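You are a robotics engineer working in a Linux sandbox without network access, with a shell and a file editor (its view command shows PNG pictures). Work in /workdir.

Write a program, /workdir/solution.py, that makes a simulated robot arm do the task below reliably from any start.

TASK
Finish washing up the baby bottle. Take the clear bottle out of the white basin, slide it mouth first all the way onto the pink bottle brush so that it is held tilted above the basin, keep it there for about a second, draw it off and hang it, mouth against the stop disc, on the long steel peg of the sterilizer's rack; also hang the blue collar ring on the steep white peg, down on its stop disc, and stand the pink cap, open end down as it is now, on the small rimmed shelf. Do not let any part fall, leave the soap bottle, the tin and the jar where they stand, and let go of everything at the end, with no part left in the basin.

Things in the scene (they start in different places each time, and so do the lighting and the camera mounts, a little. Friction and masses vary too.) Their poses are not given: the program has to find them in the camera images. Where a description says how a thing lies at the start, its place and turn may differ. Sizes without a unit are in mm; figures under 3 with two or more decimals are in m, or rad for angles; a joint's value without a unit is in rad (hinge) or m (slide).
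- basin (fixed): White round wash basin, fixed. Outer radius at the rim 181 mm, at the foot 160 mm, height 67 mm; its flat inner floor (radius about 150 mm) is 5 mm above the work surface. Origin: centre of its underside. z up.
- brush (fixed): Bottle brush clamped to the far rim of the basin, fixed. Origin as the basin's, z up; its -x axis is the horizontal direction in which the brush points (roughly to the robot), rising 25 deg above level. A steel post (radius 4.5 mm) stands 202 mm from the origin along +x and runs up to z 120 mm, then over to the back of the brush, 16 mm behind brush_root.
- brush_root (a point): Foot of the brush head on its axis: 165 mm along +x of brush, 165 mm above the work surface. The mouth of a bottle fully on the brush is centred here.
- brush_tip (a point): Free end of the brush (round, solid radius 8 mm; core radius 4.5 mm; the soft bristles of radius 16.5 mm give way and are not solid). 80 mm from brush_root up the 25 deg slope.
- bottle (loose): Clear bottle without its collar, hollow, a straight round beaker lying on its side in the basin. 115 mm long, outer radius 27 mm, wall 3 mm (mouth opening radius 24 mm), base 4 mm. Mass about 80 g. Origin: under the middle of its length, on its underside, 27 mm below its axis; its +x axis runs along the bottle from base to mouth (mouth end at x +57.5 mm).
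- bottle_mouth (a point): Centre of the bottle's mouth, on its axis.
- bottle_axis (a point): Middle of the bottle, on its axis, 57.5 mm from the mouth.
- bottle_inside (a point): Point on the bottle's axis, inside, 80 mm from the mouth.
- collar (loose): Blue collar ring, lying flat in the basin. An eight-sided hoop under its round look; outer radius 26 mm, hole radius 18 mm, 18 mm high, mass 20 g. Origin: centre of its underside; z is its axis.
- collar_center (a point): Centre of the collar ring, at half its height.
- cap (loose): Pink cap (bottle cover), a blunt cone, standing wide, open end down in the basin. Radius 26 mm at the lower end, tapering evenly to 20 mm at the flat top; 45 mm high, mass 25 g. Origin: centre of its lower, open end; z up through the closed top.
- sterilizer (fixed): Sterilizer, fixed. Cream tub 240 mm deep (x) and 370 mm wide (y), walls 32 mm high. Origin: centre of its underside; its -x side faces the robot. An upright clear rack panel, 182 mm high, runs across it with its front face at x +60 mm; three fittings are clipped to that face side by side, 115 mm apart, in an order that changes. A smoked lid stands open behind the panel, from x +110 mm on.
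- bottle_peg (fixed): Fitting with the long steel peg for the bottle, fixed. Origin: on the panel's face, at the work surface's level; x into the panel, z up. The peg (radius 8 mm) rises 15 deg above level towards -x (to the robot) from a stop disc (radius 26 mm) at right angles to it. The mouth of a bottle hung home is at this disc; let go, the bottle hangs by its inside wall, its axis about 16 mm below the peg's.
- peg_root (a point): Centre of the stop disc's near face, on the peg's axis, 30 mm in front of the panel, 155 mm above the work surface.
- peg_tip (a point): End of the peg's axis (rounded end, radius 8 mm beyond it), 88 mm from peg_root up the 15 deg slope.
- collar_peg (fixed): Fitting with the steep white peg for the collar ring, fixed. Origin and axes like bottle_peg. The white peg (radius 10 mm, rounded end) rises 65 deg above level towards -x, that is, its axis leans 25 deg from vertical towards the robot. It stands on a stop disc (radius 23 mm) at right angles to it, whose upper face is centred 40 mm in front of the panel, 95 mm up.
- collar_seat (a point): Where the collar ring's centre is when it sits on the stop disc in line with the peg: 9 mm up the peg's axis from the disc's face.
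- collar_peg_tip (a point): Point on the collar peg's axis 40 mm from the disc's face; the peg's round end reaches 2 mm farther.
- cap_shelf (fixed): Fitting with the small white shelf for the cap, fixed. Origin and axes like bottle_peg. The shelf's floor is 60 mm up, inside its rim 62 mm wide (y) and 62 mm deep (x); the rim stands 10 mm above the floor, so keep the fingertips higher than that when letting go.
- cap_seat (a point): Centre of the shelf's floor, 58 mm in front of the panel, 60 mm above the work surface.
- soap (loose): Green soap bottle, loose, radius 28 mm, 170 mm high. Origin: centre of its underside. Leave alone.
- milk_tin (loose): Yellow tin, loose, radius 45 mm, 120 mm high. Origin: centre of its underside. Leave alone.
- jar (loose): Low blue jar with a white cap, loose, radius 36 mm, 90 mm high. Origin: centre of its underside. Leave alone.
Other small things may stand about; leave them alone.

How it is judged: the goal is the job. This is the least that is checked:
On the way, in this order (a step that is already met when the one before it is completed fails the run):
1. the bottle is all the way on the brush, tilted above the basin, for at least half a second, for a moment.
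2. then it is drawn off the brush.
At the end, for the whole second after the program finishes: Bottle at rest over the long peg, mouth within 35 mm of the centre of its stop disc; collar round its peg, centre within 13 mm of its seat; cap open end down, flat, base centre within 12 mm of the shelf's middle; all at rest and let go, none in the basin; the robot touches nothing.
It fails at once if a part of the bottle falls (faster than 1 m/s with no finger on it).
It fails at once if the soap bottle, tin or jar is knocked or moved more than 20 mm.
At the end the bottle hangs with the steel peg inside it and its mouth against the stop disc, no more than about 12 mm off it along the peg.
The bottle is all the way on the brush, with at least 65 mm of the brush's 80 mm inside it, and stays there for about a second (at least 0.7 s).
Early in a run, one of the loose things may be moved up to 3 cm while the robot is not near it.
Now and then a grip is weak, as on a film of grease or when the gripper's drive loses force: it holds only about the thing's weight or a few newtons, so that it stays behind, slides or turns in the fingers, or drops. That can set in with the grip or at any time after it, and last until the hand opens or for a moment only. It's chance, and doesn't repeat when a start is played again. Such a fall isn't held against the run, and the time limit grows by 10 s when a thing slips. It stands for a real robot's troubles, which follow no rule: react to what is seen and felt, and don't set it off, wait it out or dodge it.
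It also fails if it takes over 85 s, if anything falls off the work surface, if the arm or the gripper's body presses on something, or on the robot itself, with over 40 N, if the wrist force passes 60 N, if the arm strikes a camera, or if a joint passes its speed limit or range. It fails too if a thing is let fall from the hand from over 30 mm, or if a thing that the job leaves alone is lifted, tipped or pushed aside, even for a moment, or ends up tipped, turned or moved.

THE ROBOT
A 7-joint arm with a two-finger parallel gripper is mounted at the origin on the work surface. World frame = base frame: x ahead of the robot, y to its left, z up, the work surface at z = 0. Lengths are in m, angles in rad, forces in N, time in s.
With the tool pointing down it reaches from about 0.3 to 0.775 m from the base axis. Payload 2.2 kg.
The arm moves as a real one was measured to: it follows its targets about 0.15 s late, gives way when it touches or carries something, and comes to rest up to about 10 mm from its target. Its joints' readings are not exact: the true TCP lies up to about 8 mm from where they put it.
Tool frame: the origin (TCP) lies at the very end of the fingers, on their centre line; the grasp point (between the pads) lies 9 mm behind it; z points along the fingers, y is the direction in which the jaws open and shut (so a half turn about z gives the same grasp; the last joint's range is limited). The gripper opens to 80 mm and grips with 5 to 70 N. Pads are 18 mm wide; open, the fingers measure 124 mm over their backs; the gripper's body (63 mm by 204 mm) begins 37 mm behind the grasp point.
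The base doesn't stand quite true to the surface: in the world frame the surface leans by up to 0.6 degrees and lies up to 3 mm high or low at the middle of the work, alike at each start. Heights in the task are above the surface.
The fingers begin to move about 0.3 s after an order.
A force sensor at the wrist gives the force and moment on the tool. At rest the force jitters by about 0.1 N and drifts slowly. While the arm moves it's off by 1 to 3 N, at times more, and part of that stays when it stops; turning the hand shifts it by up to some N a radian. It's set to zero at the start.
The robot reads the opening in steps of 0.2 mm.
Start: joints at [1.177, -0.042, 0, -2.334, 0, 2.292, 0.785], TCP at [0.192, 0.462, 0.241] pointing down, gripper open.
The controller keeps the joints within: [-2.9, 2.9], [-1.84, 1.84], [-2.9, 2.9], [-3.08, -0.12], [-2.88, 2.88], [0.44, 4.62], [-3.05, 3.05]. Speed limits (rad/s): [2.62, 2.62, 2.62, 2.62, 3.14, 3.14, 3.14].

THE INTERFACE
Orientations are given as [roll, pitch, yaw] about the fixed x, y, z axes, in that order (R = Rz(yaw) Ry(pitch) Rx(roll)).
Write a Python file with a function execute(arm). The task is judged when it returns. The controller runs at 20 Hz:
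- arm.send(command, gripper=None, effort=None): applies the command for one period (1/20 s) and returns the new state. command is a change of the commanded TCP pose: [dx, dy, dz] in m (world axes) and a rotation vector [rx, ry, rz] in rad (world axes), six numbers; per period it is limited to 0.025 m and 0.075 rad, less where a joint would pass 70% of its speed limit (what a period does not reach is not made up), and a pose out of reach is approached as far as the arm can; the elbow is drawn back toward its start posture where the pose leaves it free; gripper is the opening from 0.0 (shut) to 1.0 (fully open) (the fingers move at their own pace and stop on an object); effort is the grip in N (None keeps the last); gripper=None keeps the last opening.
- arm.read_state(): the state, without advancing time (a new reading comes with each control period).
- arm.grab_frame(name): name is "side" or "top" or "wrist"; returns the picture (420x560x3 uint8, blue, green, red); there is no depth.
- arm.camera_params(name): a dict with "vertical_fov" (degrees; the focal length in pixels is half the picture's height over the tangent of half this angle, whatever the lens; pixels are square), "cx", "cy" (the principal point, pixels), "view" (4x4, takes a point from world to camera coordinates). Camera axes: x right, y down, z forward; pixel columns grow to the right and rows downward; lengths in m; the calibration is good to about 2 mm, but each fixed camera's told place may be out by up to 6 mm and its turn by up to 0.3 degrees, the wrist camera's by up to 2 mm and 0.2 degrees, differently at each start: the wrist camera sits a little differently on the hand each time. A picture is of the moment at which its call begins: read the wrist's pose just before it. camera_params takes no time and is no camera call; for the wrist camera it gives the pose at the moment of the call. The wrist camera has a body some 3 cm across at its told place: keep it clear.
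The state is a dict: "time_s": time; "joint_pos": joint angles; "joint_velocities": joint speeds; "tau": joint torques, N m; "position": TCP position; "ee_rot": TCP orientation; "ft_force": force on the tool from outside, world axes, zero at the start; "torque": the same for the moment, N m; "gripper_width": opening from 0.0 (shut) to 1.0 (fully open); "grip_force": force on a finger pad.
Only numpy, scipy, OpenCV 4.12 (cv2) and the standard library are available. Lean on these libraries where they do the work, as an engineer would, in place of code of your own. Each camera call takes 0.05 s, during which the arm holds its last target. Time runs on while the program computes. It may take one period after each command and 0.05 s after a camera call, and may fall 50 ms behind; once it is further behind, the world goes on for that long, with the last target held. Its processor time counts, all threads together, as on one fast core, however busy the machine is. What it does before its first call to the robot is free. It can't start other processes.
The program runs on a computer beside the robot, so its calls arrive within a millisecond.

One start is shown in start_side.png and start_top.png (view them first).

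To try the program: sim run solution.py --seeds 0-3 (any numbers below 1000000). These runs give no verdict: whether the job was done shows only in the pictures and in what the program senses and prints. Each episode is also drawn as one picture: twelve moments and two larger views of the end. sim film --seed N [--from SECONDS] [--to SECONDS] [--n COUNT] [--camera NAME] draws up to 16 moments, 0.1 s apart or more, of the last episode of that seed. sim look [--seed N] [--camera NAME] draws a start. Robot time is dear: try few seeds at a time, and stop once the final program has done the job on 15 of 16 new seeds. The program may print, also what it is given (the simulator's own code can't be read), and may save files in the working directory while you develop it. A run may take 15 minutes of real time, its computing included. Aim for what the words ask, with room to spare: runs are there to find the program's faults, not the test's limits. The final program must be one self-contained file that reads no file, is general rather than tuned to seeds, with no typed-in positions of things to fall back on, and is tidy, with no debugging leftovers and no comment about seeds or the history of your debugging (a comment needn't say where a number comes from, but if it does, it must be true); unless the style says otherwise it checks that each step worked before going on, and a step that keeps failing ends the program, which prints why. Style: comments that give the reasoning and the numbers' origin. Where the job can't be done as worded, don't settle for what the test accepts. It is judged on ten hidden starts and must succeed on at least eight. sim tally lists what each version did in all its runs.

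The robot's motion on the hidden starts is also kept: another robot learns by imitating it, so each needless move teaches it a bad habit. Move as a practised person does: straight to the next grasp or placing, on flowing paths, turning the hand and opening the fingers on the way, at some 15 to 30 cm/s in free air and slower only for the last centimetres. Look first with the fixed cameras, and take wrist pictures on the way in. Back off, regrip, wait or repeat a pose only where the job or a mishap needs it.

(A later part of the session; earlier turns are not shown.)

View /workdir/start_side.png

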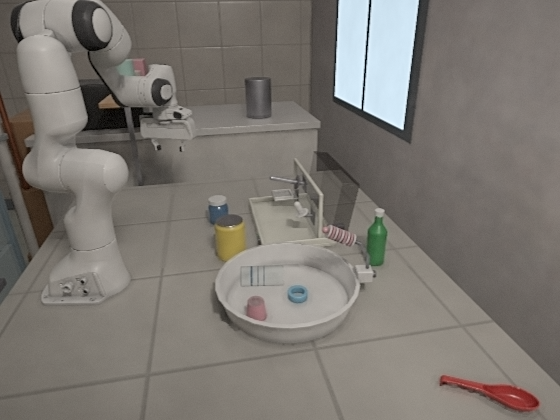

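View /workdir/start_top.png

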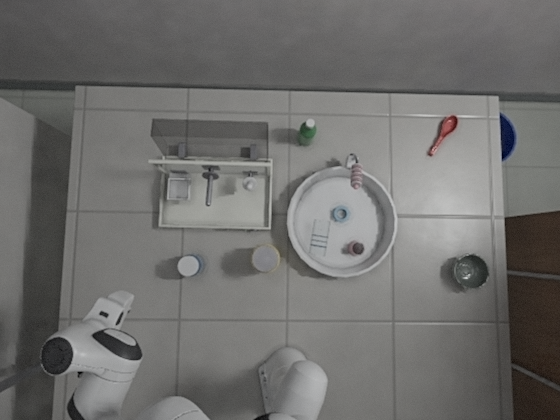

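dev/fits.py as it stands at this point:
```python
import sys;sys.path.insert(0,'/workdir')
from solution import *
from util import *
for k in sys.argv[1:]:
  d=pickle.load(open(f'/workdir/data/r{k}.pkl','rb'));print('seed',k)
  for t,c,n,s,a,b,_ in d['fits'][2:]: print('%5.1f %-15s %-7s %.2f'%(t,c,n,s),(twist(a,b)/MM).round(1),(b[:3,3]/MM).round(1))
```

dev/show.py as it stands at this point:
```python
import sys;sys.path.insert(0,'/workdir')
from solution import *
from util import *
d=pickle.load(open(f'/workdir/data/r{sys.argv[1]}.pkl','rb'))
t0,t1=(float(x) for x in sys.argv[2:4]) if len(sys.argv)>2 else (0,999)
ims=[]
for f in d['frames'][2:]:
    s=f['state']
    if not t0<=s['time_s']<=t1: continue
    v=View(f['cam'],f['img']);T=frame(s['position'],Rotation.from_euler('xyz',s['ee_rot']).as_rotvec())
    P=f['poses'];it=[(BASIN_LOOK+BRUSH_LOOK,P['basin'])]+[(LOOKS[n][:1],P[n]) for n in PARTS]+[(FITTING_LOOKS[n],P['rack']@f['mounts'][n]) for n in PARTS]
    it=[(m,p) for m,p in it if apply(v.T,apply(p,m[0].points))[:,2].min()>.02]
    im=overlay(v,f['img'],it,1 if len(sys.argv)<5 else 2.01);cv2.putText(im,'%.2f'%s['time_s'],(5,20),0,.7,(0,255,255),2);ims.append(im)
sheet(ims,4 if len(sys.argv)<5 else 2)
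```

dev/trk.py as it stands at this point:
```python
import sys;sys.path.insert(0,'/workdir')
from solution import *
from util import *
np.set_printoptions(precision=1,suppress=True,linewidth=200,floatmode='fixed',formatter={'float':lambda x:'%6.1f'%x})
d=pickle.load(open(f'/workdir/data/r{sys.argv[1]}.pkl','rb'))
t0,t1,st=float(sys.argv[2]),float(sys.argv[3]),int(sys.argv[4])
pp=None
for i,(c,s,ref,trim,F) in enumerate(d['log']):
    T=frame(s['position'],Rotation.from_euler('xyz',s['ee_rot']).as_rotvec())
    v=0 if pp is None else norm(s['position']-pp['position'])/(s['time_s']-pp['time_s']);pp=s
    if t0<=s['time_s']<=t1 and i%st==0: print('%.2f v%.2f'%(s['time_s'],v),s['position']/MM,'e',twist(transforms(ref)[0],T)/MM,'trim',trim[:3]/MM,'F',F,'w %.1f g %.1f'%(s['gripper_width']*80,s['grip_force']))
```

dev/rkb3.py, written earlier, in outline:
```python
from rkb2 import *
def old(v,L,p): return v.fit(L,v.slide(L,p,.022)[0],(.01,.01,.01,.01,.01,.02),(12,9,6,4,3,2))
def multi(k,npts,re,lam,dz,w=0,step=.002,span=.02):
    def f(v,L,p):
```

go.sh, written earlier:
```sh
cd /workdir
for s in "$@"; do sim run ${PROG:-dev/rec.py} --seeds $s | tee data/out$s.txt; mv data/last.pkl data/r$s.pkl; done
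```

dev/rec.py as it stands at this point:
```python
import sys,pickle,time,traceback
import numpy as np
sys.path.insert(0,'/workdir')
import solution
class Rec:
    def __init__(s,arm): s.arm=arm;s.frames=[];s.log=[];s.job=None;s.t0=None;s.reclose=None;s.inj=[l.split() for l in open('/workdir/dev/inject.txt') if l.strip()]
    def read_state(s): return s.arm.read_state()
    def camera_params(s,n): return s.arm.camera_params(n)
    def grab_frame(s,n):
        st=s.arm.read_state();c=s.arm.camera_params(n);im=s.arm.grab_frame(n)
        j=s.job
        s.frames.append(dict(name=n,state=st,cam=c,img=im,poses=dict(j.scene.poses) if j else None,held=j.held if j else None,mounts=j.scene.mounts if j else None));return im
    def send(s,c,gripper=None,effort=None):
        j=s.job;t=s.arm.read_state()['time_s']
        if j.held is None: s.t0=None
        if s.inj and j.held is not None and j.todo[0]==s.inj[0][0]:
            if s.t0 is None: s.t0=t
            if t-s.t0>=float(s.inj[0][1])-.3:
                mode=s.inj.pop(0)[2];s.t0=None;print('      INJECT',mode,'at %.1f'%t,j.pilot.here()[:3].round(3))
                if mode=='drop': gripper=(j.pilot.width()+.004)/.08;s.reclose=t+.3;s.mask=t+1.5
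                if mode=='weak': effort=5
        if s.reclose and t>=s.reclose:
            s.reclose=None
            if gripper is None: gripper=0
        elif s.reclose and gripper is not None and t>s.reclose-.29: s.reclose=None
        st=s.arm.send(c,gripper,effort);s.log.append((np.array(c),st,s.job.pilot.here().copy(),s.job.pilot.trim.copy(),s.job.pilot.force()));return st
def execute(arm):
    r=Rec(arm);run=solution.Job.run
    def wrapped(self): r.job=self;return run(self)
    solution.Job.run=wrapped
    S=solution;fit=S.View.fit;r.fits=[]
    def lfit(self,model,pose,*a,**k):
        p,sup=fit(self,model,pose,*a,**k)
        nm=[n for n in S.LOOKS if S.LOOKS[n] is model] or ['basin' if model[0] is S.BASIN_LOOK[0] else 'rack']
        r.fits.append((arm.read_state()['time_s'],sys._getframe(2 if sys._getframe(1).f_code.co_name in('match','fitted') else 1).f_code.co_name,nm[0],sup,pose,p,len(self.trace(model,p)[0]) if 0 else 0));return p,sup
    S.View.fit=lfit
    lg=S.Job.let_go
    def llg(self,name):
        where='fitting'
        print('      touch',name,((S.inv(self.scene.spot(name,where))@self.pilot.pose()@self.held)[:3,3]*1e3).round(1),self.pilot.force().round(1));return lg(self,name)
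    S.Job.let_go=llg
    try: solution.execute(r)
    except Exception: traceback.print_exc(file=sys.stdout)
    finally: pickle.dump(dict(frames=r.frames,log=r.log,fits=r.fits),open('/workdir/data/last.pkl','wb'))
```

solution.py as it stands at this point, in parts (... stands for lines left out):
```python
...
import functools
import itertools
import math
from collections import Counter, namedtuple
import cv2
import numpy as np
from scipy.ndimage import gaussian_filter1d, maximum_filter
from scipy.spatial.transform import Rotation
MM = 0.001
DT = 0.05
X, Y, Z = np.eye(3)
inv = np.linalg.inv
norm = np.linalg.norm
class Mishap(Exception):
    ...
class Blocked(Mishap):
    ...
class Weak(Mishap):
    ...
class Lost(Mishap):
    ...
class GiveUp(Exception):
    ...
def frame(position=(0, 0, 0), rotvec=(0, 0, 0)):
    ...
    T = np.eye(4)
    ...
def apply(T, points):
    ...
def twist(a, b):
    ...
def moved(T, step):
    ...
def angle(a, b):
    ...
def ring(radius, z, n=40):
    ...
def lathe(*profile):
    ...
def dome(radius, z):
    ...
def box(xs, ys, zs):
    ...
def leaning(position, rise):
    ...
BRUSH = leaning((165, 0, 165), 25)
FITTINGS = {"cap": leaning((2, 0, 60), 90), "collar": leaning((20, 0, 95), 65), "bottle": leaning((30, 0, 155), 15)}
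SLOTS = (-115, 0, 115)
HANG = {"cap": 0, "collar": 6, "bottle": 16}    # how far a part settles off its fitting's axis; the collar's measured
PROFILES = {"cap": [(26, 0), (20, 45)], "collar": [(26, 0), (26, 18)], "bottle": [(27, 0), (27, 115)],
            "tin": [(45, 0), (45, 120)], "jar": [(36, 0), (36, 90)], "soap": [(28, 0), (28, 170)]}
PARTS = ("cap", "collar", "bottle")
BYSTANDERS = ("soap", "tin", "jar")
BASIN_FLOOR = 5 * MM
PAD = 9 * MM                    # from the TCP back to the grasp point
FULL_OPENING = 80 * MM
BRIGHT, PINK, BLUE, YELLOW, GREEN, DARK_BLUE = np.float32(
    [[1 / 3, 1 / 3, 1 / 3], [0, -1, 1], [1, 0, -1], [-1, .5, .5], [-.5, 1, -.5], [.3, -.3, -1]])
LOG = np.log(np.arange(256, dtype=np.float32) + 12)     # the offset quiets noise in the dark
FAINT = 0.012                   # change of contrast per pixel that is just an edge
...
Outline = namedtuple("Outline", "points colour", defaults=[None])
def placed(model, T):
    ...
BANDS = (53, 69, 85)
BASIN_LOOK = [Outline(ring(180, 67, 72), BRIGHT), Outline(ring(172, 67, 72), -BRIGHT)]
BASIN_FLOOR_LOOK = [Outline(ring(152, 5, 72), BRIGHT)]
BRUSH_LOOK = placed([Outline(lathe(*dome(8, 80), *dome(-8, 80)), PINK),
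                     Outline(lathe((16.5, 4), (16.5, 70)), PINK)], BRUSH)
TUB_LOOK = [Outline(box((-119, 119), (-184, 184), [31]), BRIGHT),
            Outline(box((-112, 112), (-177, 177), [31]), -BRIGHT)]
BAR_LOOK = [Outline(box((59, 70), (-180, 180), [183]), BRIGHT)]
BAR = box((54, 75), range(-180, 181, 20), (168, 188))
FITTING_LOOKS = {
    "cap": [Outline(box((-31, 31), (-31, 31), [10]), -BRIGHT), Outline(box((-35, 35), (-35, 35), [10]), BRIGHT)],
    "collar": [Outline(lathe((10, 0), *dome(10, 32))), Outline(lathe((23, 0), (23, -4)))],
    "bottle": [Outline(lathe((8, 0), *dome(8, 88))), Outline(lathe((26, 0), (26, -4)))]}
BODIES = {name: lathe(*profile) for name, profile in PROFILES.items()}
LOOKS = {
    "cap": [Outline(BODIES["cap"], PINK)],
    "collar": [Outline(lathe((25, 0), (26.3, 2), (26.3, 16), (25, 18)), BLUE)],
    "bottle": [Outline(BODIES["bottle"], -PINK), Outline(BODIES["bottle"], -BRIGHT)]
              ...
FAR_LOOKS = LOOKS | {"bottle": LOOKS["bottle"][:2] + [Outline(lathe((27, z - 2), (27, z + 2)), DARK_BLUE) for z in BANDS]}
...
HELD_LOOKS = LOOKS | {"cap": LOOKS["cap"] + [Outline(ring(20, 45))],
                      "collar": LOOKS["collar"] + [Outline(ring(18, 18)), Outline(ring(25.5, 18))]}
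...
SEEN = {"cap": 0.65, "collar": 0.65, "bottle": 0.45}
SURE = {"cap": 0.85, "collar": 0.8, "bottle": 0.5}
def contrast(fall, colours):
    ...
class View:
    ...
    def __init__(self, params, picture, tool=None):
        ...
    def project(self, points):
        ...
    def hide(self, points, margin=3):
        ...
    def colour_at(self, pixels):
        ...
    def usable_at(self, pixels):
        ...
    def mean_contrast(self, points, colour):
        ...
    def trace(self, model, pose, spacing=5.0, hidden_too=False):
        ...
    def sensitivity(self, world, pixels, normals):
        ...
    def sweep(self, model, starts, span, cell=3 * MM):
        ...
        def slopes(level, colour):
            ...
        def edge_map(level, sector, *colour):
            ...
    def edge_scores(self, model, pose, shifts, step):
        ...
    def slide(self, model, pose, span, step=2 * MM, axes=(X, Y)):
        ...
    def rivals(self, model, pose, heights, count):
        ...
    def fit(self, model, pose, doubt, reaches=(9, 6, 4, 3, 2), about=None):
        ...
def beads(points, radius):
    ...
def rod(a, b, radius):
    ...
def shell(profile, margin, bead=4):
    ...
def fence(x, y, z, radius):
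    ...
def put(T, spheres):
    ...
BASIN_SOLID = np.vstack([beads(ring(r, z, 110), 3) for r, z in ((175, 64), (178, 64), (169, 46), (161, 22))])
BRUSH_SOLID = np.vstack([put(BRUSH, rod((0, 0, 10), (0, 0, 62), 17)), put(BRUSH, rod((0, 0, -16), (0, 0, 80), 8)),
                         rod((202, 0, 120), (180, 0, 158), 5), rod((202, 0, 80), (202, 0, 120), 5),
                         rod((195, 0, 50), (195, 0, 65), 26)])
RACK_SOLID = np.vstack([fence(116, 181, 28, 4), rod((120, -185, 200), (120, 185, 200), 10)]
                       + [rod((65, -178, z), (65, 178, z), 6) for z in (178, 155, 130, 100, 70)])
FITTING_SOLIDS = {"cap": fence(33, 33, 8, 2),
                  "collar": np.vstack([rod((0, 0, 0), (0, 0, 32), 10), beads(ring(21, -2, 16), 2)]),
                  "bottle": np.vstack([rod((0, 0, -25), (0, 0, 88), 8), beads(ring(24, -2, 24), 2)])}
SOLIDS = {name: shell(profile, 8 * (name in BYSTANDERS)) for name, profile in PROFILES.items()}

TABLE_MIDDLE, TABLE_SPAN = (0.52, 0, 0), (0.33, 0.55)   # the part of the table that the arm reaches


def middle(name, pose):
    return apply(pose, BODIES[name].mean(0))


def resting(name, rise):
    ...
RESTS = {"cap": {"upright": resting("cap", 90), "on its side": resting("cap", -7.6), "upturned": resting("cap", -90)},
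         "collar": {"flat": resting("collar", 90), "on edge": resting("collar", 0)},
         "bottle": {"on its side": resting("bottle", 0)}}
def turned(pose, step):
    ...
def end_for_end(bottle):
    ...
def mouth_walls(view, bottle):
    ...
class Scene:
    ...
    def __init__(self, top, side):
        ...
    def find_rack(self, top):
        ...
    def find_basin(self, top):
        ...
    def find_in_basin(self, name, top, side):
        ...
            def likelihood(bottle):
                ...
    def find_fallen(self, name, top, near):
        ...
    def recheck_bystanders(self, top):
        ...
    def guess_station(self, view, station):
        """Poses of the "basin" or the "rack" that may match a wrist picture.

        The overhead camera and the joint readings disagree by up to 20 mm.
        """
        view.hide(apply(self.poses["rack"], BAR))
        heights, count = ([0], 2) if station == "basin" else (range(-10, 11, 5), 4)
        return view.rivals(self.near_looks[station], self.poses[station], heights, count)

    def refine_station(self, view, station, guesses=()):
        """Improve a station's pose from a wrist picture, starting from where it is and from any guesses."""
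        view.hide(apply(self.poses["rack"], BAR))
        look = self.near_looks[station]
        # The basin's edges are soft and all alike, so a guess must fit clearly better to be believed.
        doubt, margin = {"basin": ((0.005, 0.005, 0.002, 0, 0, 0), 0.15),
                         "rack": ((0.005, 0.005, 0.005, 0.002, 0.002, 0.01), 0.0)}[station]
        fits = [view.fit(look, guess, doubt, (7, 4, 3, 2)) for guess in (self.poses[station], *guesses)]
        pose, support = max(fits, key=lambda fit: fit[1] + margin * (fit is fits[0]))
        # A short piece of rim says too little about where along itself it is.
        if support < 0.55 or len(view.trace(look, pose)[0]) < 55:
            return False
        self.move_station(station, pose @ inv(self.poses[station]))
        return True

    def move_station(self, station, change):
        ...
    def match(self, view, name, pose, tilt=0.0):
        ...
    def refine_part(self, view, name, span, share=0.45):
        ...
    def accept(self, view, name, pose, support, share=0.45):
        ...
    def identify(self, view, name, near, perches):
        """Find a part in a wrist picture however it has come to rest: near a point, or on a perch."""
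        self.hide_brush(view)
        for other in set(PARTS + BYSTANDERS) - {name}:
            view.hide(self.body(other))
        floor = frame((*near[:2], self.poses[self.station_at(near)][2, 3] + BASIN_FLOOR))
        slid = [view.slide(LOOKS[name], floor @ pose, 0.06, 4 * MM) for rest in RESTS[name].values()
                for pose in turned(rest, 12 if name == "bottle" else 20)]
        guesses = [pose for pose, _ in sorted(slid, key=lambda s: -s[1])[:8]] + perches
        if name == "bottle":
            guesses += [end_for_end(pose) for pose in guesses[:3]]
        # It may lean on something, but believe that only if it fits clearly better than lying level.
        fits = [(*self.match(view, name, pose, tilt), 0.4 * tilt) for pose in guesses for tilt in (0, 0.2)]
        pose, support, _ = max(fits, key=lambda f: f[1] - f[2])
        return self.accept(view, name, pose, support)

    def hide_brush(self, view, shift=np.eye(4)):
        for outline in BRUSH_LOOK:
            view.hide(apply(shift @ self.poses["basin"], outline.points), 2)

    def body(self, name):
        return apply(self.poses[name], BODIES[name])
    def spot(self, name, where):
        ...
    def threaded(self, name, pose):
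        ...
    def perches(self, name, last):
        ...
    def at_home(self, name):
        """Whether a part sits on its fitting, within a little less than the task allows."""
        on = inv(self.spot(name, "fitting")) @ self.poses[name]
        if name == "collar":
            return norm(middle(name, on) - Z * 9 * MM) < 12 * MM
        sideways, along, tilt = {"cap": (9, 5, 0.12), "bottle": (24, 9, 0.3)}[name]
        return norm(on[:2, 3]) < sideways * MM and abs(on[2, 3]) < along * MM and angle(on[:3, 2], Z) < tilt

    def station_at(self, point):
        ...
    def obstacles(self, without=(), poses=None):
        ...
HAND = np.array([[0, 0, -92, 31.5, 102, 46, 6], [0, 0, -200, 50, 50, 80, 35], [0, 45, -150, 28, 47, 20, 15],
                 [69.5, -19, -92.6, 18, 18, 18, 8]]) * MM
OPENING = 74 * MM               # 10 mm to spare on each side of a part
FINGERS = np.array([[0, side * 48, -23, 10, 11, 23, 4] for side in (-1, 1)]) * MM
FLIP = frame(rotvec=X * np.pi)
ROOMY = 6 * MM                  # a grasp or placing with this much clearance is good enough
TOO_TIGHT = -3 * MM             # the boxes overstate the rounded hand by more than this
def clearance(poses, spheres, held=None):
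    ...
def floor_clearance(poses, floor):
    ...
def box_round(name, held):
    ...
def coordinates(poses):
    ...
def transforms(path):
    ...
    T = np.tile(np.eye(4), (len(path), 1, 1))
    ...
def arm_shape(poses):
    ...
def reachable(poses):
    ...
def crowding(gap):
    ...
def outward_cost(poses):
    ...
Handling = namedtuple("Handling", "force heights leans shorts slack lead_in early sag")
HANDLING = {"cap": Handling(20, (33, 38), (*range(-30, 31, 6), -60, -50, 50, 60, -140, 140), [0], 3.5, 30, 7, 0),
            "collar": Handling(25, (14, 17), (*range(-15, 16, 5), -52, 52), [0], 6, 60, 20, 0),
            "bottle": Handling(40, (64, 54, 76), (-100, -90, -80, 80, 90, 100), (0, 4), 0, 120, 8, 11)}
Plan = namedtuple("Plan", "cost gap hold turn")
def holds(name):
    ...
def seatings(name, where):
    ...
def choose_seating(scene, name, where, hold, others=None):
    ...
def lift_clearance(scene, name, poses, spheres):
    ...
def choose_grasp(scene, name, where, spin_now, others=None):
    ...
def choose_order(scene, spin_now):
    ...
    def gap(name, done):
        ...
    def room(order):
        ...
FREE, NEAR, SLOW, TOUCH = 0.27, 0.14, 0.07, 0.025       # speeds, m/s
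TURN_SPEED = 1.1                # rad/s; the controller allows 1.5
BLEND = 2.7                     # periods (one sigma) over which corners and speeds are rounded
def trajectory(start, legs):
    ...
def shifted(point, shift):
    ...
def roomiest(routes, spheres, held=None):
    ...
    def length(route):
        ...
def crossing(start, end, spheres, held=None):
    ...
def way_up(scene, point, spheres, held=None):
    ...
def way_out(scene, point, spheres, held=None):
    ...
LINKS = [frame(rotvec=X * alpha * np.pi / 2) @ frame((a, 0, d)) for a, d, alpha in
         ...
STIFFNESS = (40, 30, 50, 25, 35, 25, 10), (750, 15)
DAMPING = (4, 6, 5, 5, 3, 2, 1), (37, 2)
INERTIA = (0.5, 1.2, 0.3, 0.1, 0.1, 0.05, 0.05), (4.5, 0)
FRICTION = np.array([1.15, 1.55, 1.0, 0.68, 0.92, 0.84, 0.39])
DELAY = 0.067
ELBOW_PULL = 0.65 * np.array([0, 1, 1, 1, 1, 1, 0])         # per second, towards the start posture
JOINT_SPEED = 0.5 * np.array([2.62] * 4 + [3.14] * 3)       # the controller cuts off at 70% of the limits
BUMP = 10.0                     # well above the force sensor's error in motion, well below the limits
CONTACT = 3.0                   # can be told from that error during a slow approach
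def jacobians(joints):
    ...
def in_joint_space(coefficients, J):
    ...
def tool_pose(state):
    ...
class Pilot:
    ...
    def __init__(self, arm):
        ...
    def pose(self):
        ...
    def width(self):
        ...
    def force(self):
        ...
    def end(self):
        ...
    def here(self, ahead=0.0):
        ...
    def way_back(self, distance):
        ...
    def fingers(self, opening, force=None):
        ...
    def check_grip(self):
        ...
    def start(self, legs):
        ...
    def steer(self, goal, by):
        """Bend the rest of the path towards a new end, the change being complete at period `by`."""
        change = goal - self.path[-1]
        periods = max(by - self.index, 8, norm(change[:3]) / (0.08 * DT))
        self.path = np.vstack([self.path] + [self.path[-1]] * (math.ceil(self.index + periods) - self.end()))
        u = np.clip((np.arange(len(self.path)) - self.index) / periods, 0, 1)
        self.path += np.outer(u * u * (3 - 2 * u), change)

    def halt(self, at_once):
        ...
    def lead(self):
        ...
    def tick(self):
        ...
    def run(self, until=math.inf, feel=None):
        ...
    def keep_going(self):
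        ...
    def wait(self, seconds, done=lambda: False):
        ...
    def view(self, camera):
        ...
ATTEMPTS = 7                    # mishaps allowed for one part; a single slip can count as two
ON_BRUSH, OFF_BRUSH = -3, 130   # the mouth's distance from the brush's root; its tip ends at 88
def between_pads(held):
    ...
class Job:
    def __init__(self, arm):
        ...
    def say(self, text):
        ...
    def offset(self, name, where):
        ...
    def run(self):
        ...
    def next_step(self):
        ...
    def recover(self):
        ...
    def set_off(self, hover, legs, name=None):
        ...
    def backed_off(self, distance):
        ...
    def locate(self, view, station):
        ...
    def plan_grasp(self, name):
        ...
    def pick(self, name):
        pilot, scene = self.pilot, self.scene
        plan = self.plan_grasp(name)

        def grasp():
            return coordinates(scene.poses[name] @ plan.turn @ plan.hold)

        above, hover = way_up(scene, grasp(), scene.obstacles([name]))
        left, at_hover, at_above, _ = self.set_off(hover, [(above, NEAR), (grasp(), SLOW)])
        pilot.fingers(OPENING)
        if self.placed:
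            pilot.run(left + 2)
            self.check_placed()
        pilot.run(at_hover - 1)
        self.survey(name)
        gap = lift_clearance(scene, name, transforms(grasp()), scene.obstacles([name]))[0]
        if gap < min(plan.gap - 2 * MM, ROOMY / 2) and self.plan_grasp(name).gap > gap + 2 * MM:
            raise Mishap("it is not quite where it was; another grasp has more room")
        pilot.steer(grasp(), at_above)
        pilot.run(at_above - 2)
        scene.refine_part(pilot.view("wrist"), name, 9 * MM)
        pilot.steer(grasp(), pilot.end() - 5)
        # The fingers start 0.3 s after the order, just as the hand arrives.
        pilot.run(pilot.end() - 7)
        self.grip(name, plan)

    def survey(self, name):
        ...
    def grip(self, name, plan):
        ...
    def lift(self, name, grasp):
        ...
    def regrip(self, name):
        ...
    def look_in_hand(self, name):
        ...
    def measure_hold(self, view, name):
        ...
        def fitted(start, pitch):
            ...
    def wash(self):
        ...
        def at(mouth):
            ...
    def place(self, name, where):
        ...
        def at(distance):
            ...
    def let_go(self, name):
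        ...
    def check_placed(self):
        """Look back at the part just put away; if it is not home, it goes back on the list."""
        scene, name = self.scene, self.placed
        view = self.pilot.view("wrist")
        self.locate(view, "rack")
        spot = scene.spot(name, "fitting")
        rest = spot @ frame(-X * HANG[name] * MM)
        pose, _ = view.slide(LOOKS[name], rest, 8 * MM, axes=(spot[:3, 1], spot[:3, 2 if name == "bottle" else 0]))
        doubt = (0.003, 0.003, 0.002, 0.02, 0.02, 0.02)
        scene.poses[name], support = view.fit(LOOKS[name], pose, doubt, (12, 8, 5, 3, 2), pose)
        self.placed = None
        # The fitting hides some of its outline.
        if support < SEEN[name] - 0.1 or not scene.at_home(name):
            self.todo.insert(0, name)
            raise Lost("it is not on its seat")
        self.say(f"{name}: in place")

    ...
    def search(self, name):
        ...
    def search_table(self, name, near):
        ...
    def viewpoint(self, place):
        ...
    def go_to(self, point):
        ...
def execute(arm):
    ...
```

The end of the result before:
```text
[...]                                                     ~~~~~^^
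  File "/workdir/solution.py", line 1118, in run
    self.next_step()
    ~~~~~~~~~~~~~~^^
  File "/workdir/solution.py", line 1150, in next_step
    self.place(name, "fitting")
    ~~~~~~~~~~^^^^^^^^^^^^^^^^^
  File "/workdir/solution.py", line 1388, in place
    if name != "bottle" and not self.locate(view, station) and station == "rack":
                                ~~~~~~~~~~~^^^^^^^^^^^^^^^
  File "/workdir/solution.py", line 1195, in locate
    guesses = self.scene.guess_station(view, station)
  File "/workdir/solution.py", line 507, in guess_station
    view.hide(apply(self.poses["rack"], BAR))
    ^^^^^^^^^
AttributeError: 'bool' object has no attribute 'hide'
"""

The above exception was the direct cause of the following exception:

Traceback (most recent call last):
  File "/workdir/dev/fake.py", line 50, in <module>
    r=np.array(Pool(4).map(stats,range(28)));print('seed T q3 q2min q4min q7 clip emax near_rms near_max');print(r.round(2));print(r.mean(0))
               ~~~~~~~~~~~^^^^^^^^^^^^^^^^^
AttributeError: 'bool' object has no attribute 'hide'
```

```bash
cd /workdir && bash dev/go.sh 23 13; python3 -m pyflakes solution.py 2>&1 | head; awk 'length>120' solution.py | wc -l; wc -l solution.py; python3 - <<'E'
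import ast,re
s=open('/workdir/solution.py').read();t=ast.parse(s)
names=[n.name for n in ast.walk(t) if isinstance(n,(ast.FunctionDef,ast.ClassDef))]+[x.id for n in t.body if isinstance(n,ast.Assign) for tt in n.targets for x in ast.walk(tt) if isinstance(x,ast.Name)]
print([n for n in names if len(re.findall(r'\b'+n+r'\b',s))<2])
E
```

```text
seed 23: ran (37.88 s, 0.97 s of it while the program computed)
  peaks (forces smoothed over 0.04 s; joint_speed as a share of its limit): {'wrist_N': 9.34, 'joint_speed': 0.51}
  printed:
          touch cap [-0.3 -0.  -0.9] [-1.2 -0.2  4.3]
     11.9 s  cap: in place
     13.4 s  collar: it is not quite where it was; another grasp has more room
          touch collar [-0.6 -0.2  0. ] [-5.5 -2.9  8.8]
     21.9 s  collar: in place
     29.3 s  bottle: washed
          touch bottle [-12.3  -0.6  -1.8] [-3.2 -1.8  1.8]
     36.4 s  bottle: in place
     36.4 s  all done
seed 23 drawn, picture: /workdir/pics/film_45_23.png
1 run
seed 13: ran (25.26 s, 0.71 s of it while the program computed)
  peaks (forces smoothed over 0.04 s; joint_speed as a share of its limit): {'wrist_N': 7.23, 'joint_speed': 0.44}
  printed:
          touch cap [-1.2 -1.6  1.1] [-1.  -1.7  6.5]
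     12.4 s  cap: in place
          touch collar [-0.7 -0.5  0.9] [-3.3 -1.1  4.7]
     23.4 s  collar: it is not on its seat
     23.8 s  collar: found
    Stopped: the hand has no room to take the collar as it lies.
seed 13 drawn, picture: /workdir/pics/film_46_13.png
1 run
1
1492 solution.py
['execute']
```

```bash
cd /workdir/dev; python3 fits.py 13 | awk '$1>20' | head -60; python3 show.py 13 20 39 big; python3 trk.py 23 12.6 16 2 | cut -c1-36,118-
```

View /workdir/pics/t.png

```text
seed 13
 20.7 measure_hold    rack    0.91 [ -0.2  -0.1   0.3   2.  -10.9  -1.3] [532.6 166.6 189.5]
 20.8 refine_station  rack    0.93 [-0.1 -4.3  0.8 -0.2  0.   2.2] [532.6 329.4  10.3]
 20.8 refine_station  rack    0.93 [-0.  -0.3  0.7 -0.1  0.   1.7] [532.7 329.4  10.2]
 20.8 refine_station  rack    0.90 [ 3.2  1.4 -3.5 -0.1  0.2  3.2] [531.9 329.1  11. ]
 20.8 refine_station  rack    0.91 [-4.9 -2.   4.6 -0.3 -0.2  0.6] [533.8 329.7   9.2]
 20.8 refine_station  rack    0.86 [-4.7 -0.8  4.2 -0.1 -0.2 -1.1] [540.  330.9   3.8]
 21.0 measure_hold    rack    0.93 [-0.2 -0.1  0.4  2.5 -7.3 -0.4] [545.  205.8 167.8]
 21.0 refine_station  rack    0.81 [ 0.3  1.  -0.7  0.1 -0.  -0.7] [532.8 330.4   9.7]
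 23.4 refine_station  rack    0.72 [-1.8 -1.1  1.3 -0.2 -0.  -0.3] [531.1 329.3  11. ]
 23.4 refine_station  rack    0.72 [-1.8 -1.1  1.3 -0.2 -0.  -0.3] [531.1 329.3  11. ]
 23.4 refine_station  rack    0.72 [-2.2 -1.5  2.4  0.3 -0.6 -9.3] [534.6 330.9   7.1]
 23.4 refine_station  rack    0.71 [ 1.6  0.8 -2.8 -0.3  0.4  2.3] [530.4 329.2  11.9]
 23.4 refine_station  rack    0.74 [ 2.1  0.7 -2.7  0.2 -0.  -1.2] [547. 333.  -3.]
 23.4 check_placed    collar  0.45 [ 1.5 -0.7  1.   1.2  0.1  0.3] [579.2 229.4  87.9]
 23.8 identify        collar  0.43 [ -1.3   1.2  -0.1  -0.   -0.  -23.8] [601.8 292.9  27.9]
 23.8 identify        collar  0.45 [ -1.8   0.1   0.1  21.9  65.3 -65.7] [601.2 291.9  28.1]
 23.8 identify        collar  0.43 [ -1.4   0.8  -0.1  -0.   -0.  -23.8] [618.5 286.4  27.9]
 23.8 identify        collar  0.45 [ -2.3  -0.9  -1.1  21.9  65.3 -65.7] [617.7 284.6  26.8]
 23.8 identify        collar  0.55 [   1.6    1.     0.3   -0.    -0.  -128.7] [631.6 258.5  28.3]
 23.8 identify        collar  0.63 [   4.1    2.5    0.4  -83.5  -37.5 -112. ] [634.1 260.   28.4]
 23.8 identify        collar  0.55 [  -0.7    0.7    0.3   -0.    -0.  -128.7] [632.4 240.5  28.3]
 23.8 identify        collar  0.63 [   2.1    2.3    2.   -83.5  -37.5 -112. ] [635.2 242.1  30. ]
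 23.8 identify        collar  0.56 [ 0.4 -0.7  1.2 -0.   0.  91.8] [620.9 280.   29.2]
 23.8 identify        collar  0.47 [ -0.7  -0.6  -0.3   2.1 -16.  -36.8] [619.8 280.1  27.7]
 23.8 identify        collar  0.56 [ 0.5 -2.3  1.2 -0.   0.  91.8] [603.  278.3  29.2]
 23.8 identify        collar  0.47 [ -0.7   0.1  -0.5   2.1 -16.  -36.8] [601.8 280.7  27.4]
 23.8 identify        collar  0.36 [-4.2 -0.1 -0.5 -0.  -0.  90.5] [600.4 294.3  27.5]
 23.8 identify        collar  0.53 [ -3.6   1.2   1.6 118.  120.   75.9] [601.  295.7  29.6]
 23.9 identify        collar  0.36 [-3.2  1.2 -0.5 -0.  -0.  90.5] [615.1 284.1  27.5]
 23.9 identify        collar  0.53 [ -3.    2.5  -1.4 118.  120.   75.9] [615.4 285.3  26.6]
 23.9 identify        collar  0.32 [ 2.7  3.3 -2.6 -0.   0.   0. ] [587.3 226.7  86.8]
 23.9 identify        collar  0.49 [  0.1   6.7  -0.9 -47.   90.8   0. ] [584.7 230.1  88.6]
 23.9 identify        collar  0.51 [-4.1  2.2 -2.8 -0.   0.  -0. ] [576.4 224.8  95.7]
 23.9 identify        collar  0.71 [  -5.5    0.2   -1.  -212.1    5.9   -0. ] [575.  222.7  97.4]
 23.9 identify        collar  0.21 [-0.7 -1.7 -3.  -0.   0.  -0. ] [575.6 219.9 104.6]
 23.9 identify        collar  0.22 [   1.8    1.    -2.8 -126.7  338.2   -0. ] [578.2 222.6 104.7]
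12.61 v0.27 [ 471.7  -31.0  163.1] e7    0.0   -0.3] w 74.1 g 0.0
12.71 v0.27 [ 464.4  -56.8  159.3] e5   -1.2   -0.0] w 74.1 g 0.0
12.81 v0.26 [ 456.9  -81.8  155.7] e3   -0.7    0.9] w 74.1 g 0.0
12.91 v0.25 [ 450.1 -106.0  152.6] e0   -0.6   -0.4] w 74.1 g 0.0
13.01 v0.24 [ 444.9 -129.0  148.3] e2   -0.9    0.1] w 74.1 g 0.0
13.11 v0.21 [ 441.5 -149.8  143.6] e5    0.6   -1.2] w 74.1 g 0.0
13.21 v0.18 [ 440.5 -167.6  138.7] e3   -0.3   -0.0] w 74.1 g 0.0
13.36 v0.13 [ 439.9 -184.5  127.0] e1   -0.9    0.0] w 74.1 g 0.0
13.46 v0.10 [ 439.8 -189.0  117.4] e3   -0.3   -0.1] w 74.1 g 0.0
13.56 v0.10 [ 439.6 -189.9  106.8] e2   -0.2   -0.6] w 74.1 g 0.0
13.66 v0.03 [ 439.9 -189.2  102.2] e4   -0.0   -2.0] w 74.1 g 0.0
13.76 v0.01 [ 440.5 -189.1  102.2] e0    0.6   -0.7] w 74.1 g 0.0
13.86 v0.01 [ 440.6 -189.7  102.4] e3    0.4   -0.3] w 74.1 g 0.0
13.96 v0.01 [ 440.8 -190.2  103.0] e1    0.0   -0.5] w 74.1 g 0.0
14.06 v0.06 [ 439.8 -190.5  107.5] e4    0.6   -0.9] w 74.1 g 0.0
14.16 v0.10 [ 438.9 -190.8  116.5] e1    0.4   -0.8] w 74.1 g 0.0
14.31 v0.04 [ 438.2 -189.8  125.2] e2   -0.3    1.0] w 74.1 g 0.0
14.41 v0.03 [ 438.2 -188.9  123.7] e1   -0.1    0.8] w 74.1 g 0.0
14.51 v0.12 [ 438.3 -188.2  113.4] e5    0.4    0.7] w 74.1 g 0.0
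14.61 v0.16 [ 438.6 -188.7   98.0] e3    0.4   -0.1] w 74.1 g 0.0
14.71 v0.15 [ 438.3 -189.2   82.4] e3   -0.5   -0.1] w 74.1 g 0.0
14.86 v0.11 [ 438.4 -189.3   64.6] e3    0.2   -1.1] w 74.1 g 0.0
14.96 v0.06 [ 438.9 -189.5   57.6] e2    0.5   -0.3] w 74.1 g 0.0
15.06 v0.07 [ 438.5 -189.3   50.7] e3   -0.5    0.2] w 74.1 g 0.0
15.16 v0.08 [ 437.8 -189.2   42.4] e3    0.1    0.3] w 74.1 g 0.0
15.26 v0.08 [ 437.5 -189.3   34.2] e2    0.2   -0.0] w 74.1 g 0.0
15.36 v0.06 [ 437.7 -189.4   27.4] e1    0.3   -0.4] w 74.1 g 0.0
15.46 v0.04 [ 437.9 -189.5   22.6] e4    0.2    0.3] w 74.1 g 0.0
15.56 v0.02 [ 437.9 -189.7   20.0] e0    0.4    0.0] w 74.1 g 0.0
15.66 v0.01 [ 437.8 -189.8   18.8] e2   -0.2   -0.3] w 74.1 g 0.0
15.76 v0.00 [ 437.7 -189.8   18.3] e2    0.1    0.0] w 74.1 g 0.0
15.86 v0.00 [ 437.7 -189.8   17.9] e0    0.3   -0.2] w 74.1 g 0.0
```

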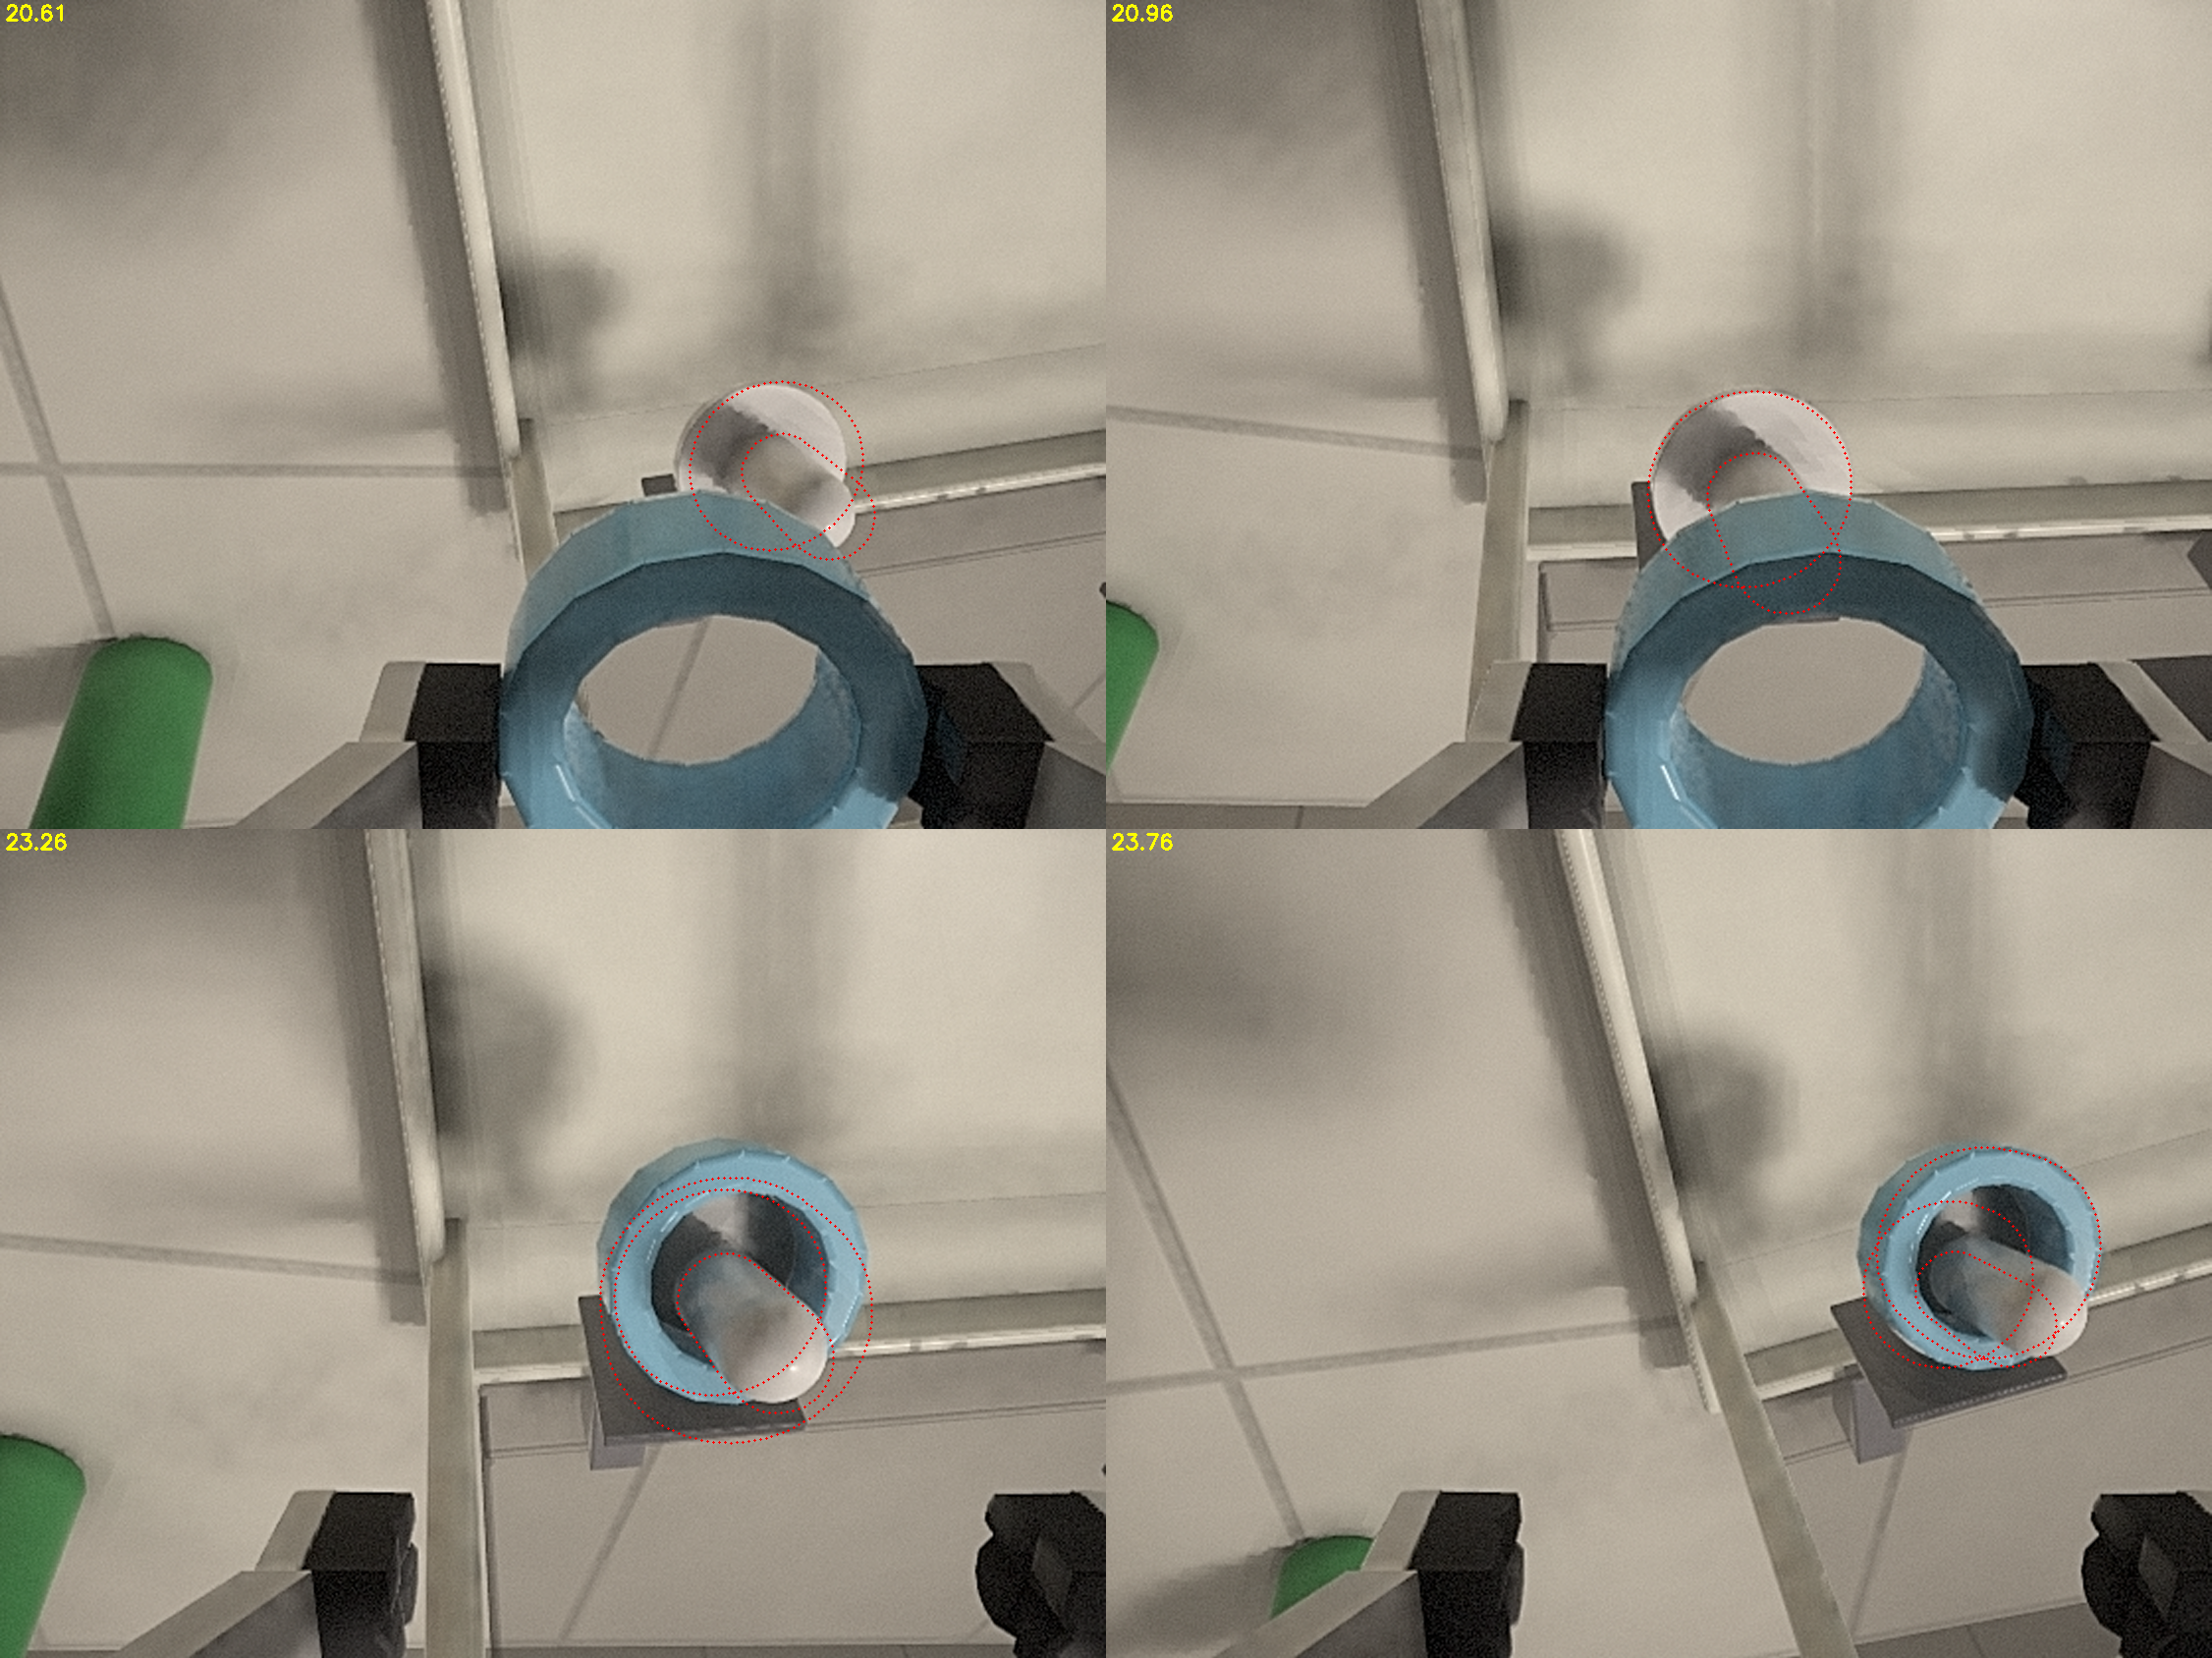

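```bash
cd /workdir && python3 - <<'E'
s=open('solution.py').read()
def rep(a,b,n=1):
    global s
    assert s.count(a)==n,(s.count(a),a)
    s=s.replace(a,b)
rep('''        view.hide(apply(self.poses["rack"], BAR))
''','''        self.hide_clutter(view)
''',2)
rep('''        # The basin's edges are soft and all alike, so a guess must fit clearly better to be believed.
        doubt, margin = {"basin": ((0.005, 0.005, 0.002, 0, 0, 0), 0.15),
                         "rack": ((0.005, 0.005, 0.005, 0.002, 0.002, 0.01), 0.0)}[station]
        fits = [view.fit(look, guess, doubt, (7, 4, 3, 2)) for guess in (self.poses[station], *guesses)]
        pose, support = max(fits, key=lambda fit: fit[1] + margin * (fit is fits[0]))
''','''        # The farther off a guess is, the better it must fit to be believed; most so for the basin,
        # whose edges are soft and all alike.
        doubt, per_mm = {"basin": ((0.005, 0.005, 0.002, 0, 0, 0), 0.02),
                         "rack": ((0.005, 0.005, 0.005, 0.002, 0.002, 0.01), LAM)}[station]
        pose, support = max((view.fit(look, guess, doubt, (7, 4, 3, 2)) for guess in (self.poses[station], *guesses)),
                            key=lambda fit: fit[1] - min(per_mm * norm((fit[0] - self.poses[station])[:3, 3]) / MM, 0.15))
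''')
rep('''    def hide_brush(self''','''    def hide_clutter(self, view):
        """Mask what covers the rack's edges in a wrist picture."""
        view.hide(apply(self.poses["rack"], BAR))
        for name in ("cap", "collar"):
            if self.station_at(self.poses[name][:3, 3]) == "rack":
                view.hide(self.body(name), 5)

    def hide_brush(self''')
rep('''        self.locate(view, "rack")
        spot = scene.spot(name, "fitting")
        rest = spot @ frame(-X * HANG[name] * MM)
        pose, _ = view.slide(LOOKS[name], rest, 8 * MM, axes''','''        spot = scene.spot(name, "fitting")
        rest = spot @ frame(-X * HANG[name] * MM)
        pose, _ = view.slide(LOOKS[name], rest, 10 * MM, axes''')
rep('''        scene.poses[name], support = view.fit(LOOKS[name], pose, doubt, (12, 8, 5, 3, 2), pose)
        self.placed = None
''','''        pose, support = view.fit(LOOKS[name], pose, doubt, (12, 8, 5, 3, 2), pose)
        scene.poses[name] = pose
        self.locate(view, "rack")
        scene.poses[name], self.placed = pose, None
''')
rep('''        """Whether a part sits on its fitting, within a little less than the task allows."""
''','''        """Whether a part sits on its fitting. Round its peg and this low, the collar can only be on its disc."""
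''')
rep("Z * 9 * MM) < 12 * MM","Z * 9 * MM) < 15 * MM")
rep('''        guesses = [pose for pose, _ in sorted(slid, key=lambda s: -s[1])[:8]] + perches
        if name == "bottle":
            guesses += [end_for_end(pose) for pose in guesses[:3]]
''','''        guesses = [pose for pose, _ in sorted(slid, key=lambda s: -s[1])[:8]]
        if name == "bottle":
            guesses += [end_for_end(pose) for pose in guesses[:3]]
        guesses += [view.slide(LOOKS[name], pose, 12 * MM, 3 * MM)[0] for pose in perches]
''')
s=s.replace("TABLE_MIDDLE, TABLE_SPAN = ","LAM=0\nTABLE_MIDDLE, TABLE_SPAN = ")
open('solution.py','w').write(s)
E
cd dev; cat > rkb6.py <<'E'
from rkb3 import *
import solution
def new(v,c,p,station,wide=True):
    sc=Scene.__new__(Scene);sc.poses={n:frame((5,5,0)) for n in PARTS+BYSTANDERS}|{'rack':frame((5,5,0)),'basin':frame((5,5,0))};sc.poses[station]=p
    sc.near_looks={'basin':BASIN_LOOK+BASIN_FLOOR_LOOK,'rack':c}
    ok=sc.refine_station(v,station,sc.guess_station(v,station) if wide else ());return sc.poses[station],ok
l3=lambda c:look(c,FITTING_LOOKS,False)
for lam in(0,.004,.008):
  solution.LAM=lam
  bench('new %g'%lam,lambda v,L,p:new(v,L,p,'rack'),l3,.008,.003,15,-.005)
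  bench('new',lambda v,L,p:new(v,L,p,'rack'),l3,.004,.002,10,0)
E
sed -i "s/^C=cases.*/C=cases(['1','2','3','6','10'])/" rkb.py; OPENBLAS_NUM_THREADS=1 python3 rkb6.py | sed 's/np.int64//g'
```

```text
new 0                        xy>2.5: 0.007  z>4: 0.003  ms 75 {'2/10': (1), '10/18': (1)}
new                          xy>2.5: 0.005  z>4: 0.000  ms 75 {'2/10': (1)}
new 0.004                    xy>2.5: 0.007  z>4: 0.003  ms 74 {'2/10': (1), '10/18': (1)}
new                          xy>2.5: 0.005  z>4: 0.000  ms 77 {'2/10': (1)}
new 0.008                    xy>2.5: 0.007  z>4: 0.003  ms 78 {'2/10': (1), '10/18': (1)}
new                          xy>2.5: 0.005  z>4: 0.000  ms 79 {'2/10': (1)}
```

```bash
cd /workdir && python3 - <<'E'
s=open('solution.py').read()
def rep(a,b,n=1):
    global s
    assert s.count(a)==n,(s.count(a),a)
    s=s.replace(a,b)
rep("LAM=0\n","");rep("LAM)}","0.006)}")
rep('''        pose, support = max((view.fit(look, guess, doubt, (7, 4, 3, 2)) for guess in (self.poses[station], *guesses)),
                            key=lambda fit: fit[1] - min(per_mm * norm((fit[0] - self.poses[station])[:3, 3]) / MM, 0.15))
''','''        was = self.poses[station]
        pose, support = max((view.fit(look, guess, doubt, (7, 4, 3, 2)) for guess in (was, *guesses)),
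                            key=lambda fit: fit[1] - min(per_mm * norm((fit[0] - was)[:3, 3]) / MM, 0.15))
''')
rep("self.move_station(station, pose @ inv(self.poses[station]))","self.move_station(station, pose @ inv(was))")
rep('''        if gap < min(plan.gap - 2 * MM, ROOMY / 2) and self.plan_grasp(name).gap > gap + 2 * MM:
            raise Mishap("it is not quite where it was; another grasp has more room")
''','''        if gap < min(plan.gap - 2 * MM, 2 * MM) and (roomier := self.plan_grasp(name)).gap > gap + 2 * MM:
            planned, plan = grasp(), roomier
            if norm((grasp() - planned)[3:]) > 0.45:        # too far to turn on the way down
                raise Mishap("it is not quite where it was; another grasp has more room")
''')
rep("periods = max(by - self.index, 8, norm(change[:3]) / (0.08 * DT))","periods = max(by - self.index, 8, norm(change[:3]) / (0.08 * DT), norm(change[3:]) / (0.65 * DT))")
open('solution.py','w').write(s)
r=open('dev/rec.py').read()
r=r.replace("if S.LOOKS[n] is model]","if S.LOOKS[n] is model or S.HELD_LOOKS[n] is model]")
open('dev/rec.py','w').write(r)
E
awk 'length>120{print NR": "$0}' solution.py; bash dev/go.sh 13 23 100 101
```

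```text
155: FAR_LOOKS = LOOKS | {"bottle": LOOKS["bottle"][:2] + [Outline(lathe((27, z - 2), (27, z + 2)), DARK_BLUE) for z in BANDS]}
seed 13: ran (39.25 s, 0.65 s of it while the program computed)
  peaks (forces smoothed over 0.04 s; joint_speed as a share of its limit): {'wrist_N': 7.02, 'joint_speed': 0.45}
  printed:
          touch cap [-0.2 -1.4  1.2] [-0.4 -0.9  4. ]
     12.5 s  cap: in place
          touch collar [-0.7 -0.5  1. ] [-2.5 -1.2  4. ]
     23.6 s  collar: in place
     31.3 s  bottle: washed
          touch bottle [-12.3  -0.7  -2.4] [-3.2 -1.1  0.9]
     37.8 s  bottle: in place
     37.8 s  all done
seed 13 drawn, picture: /workdir/pics/film_47_13.png
1 run
seed 23: ran (36.4 s, 0.75 s of it while the program computed)
  peaks (forces smoothed over 0.04 s; joint_speed as a share of its limit): {'wrist_N': 9.58, 'joint_speed': 0.51}
  printed:
          touch cap [-0.1 -0.  -0.6] [-0.2 -0.   3.2]
     11.7 s  cap: in place
          touch collar [-0.8  0.4  1.4] [-5.  -2.8  7.3]
     20.7 s  collar: in place
     28.0 s  bottle: washed
          touch bottle [-11.4  -0.7  -1.3] [-3.6 -0.6  0.6]
     35.0 s  bottle: in place
     35.0 s  all done
seed 23 drawn, picture: /workdir/pics/film_48_23.png
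1 run
seed 100: ran (37.78 s, 0.72 s of it while the program computed)
  peaks (forces smoothed over 0.04 s; joint_speed as a share of its limit): {'wrist_N': 6.88, 'joint_speed': 0.49}
  printed:
          touch cap [ 0.7 -0.2 -0.6] [-0.2 -0.3  3.6]
     10.9 s  cap: in place
          touch collar [-0.6 -0.3  1. ] [-7.  -1.2  9.9]
     21.2 s  collar: in place
     30.1 s  bottle: washed
          touch bottle [-11.6  -0.8   0.5] [-4.2 -1.   0.8]
     36.3 s  bottle: in place
     36.3 s  all done
seed 100 drawn, picture: /workdir/pics/film_49_100.png
1 run
seed 101: ran (38.12 s, 0.62 s of it while the program computed)
  peaks (forces smoothed over 0.04 s; joint_speed as a share of its limit): {'wrist_N': 5.31, 'joint_speed': 0.53}
  printed:
          touch cap [-0.1 -0.7 -0.7] [-0.4 -1.4  4.7]
     12.5 s  cap: in place
          touch collar [-0.4 -0.4 -0.6] [-3.9 -1.2  6.3]
     23.3 s  collar: in place
     30.4 s  bottle: washed
          touch bottle [-12.4  -0.7  -2.4] [-3.4 -0.8  1.5]
     36.7 s  bottle: in place
     36.7 s  all done
seed 101 drawn, picture: /workdir/pics/film_50_101.png
1 run
```

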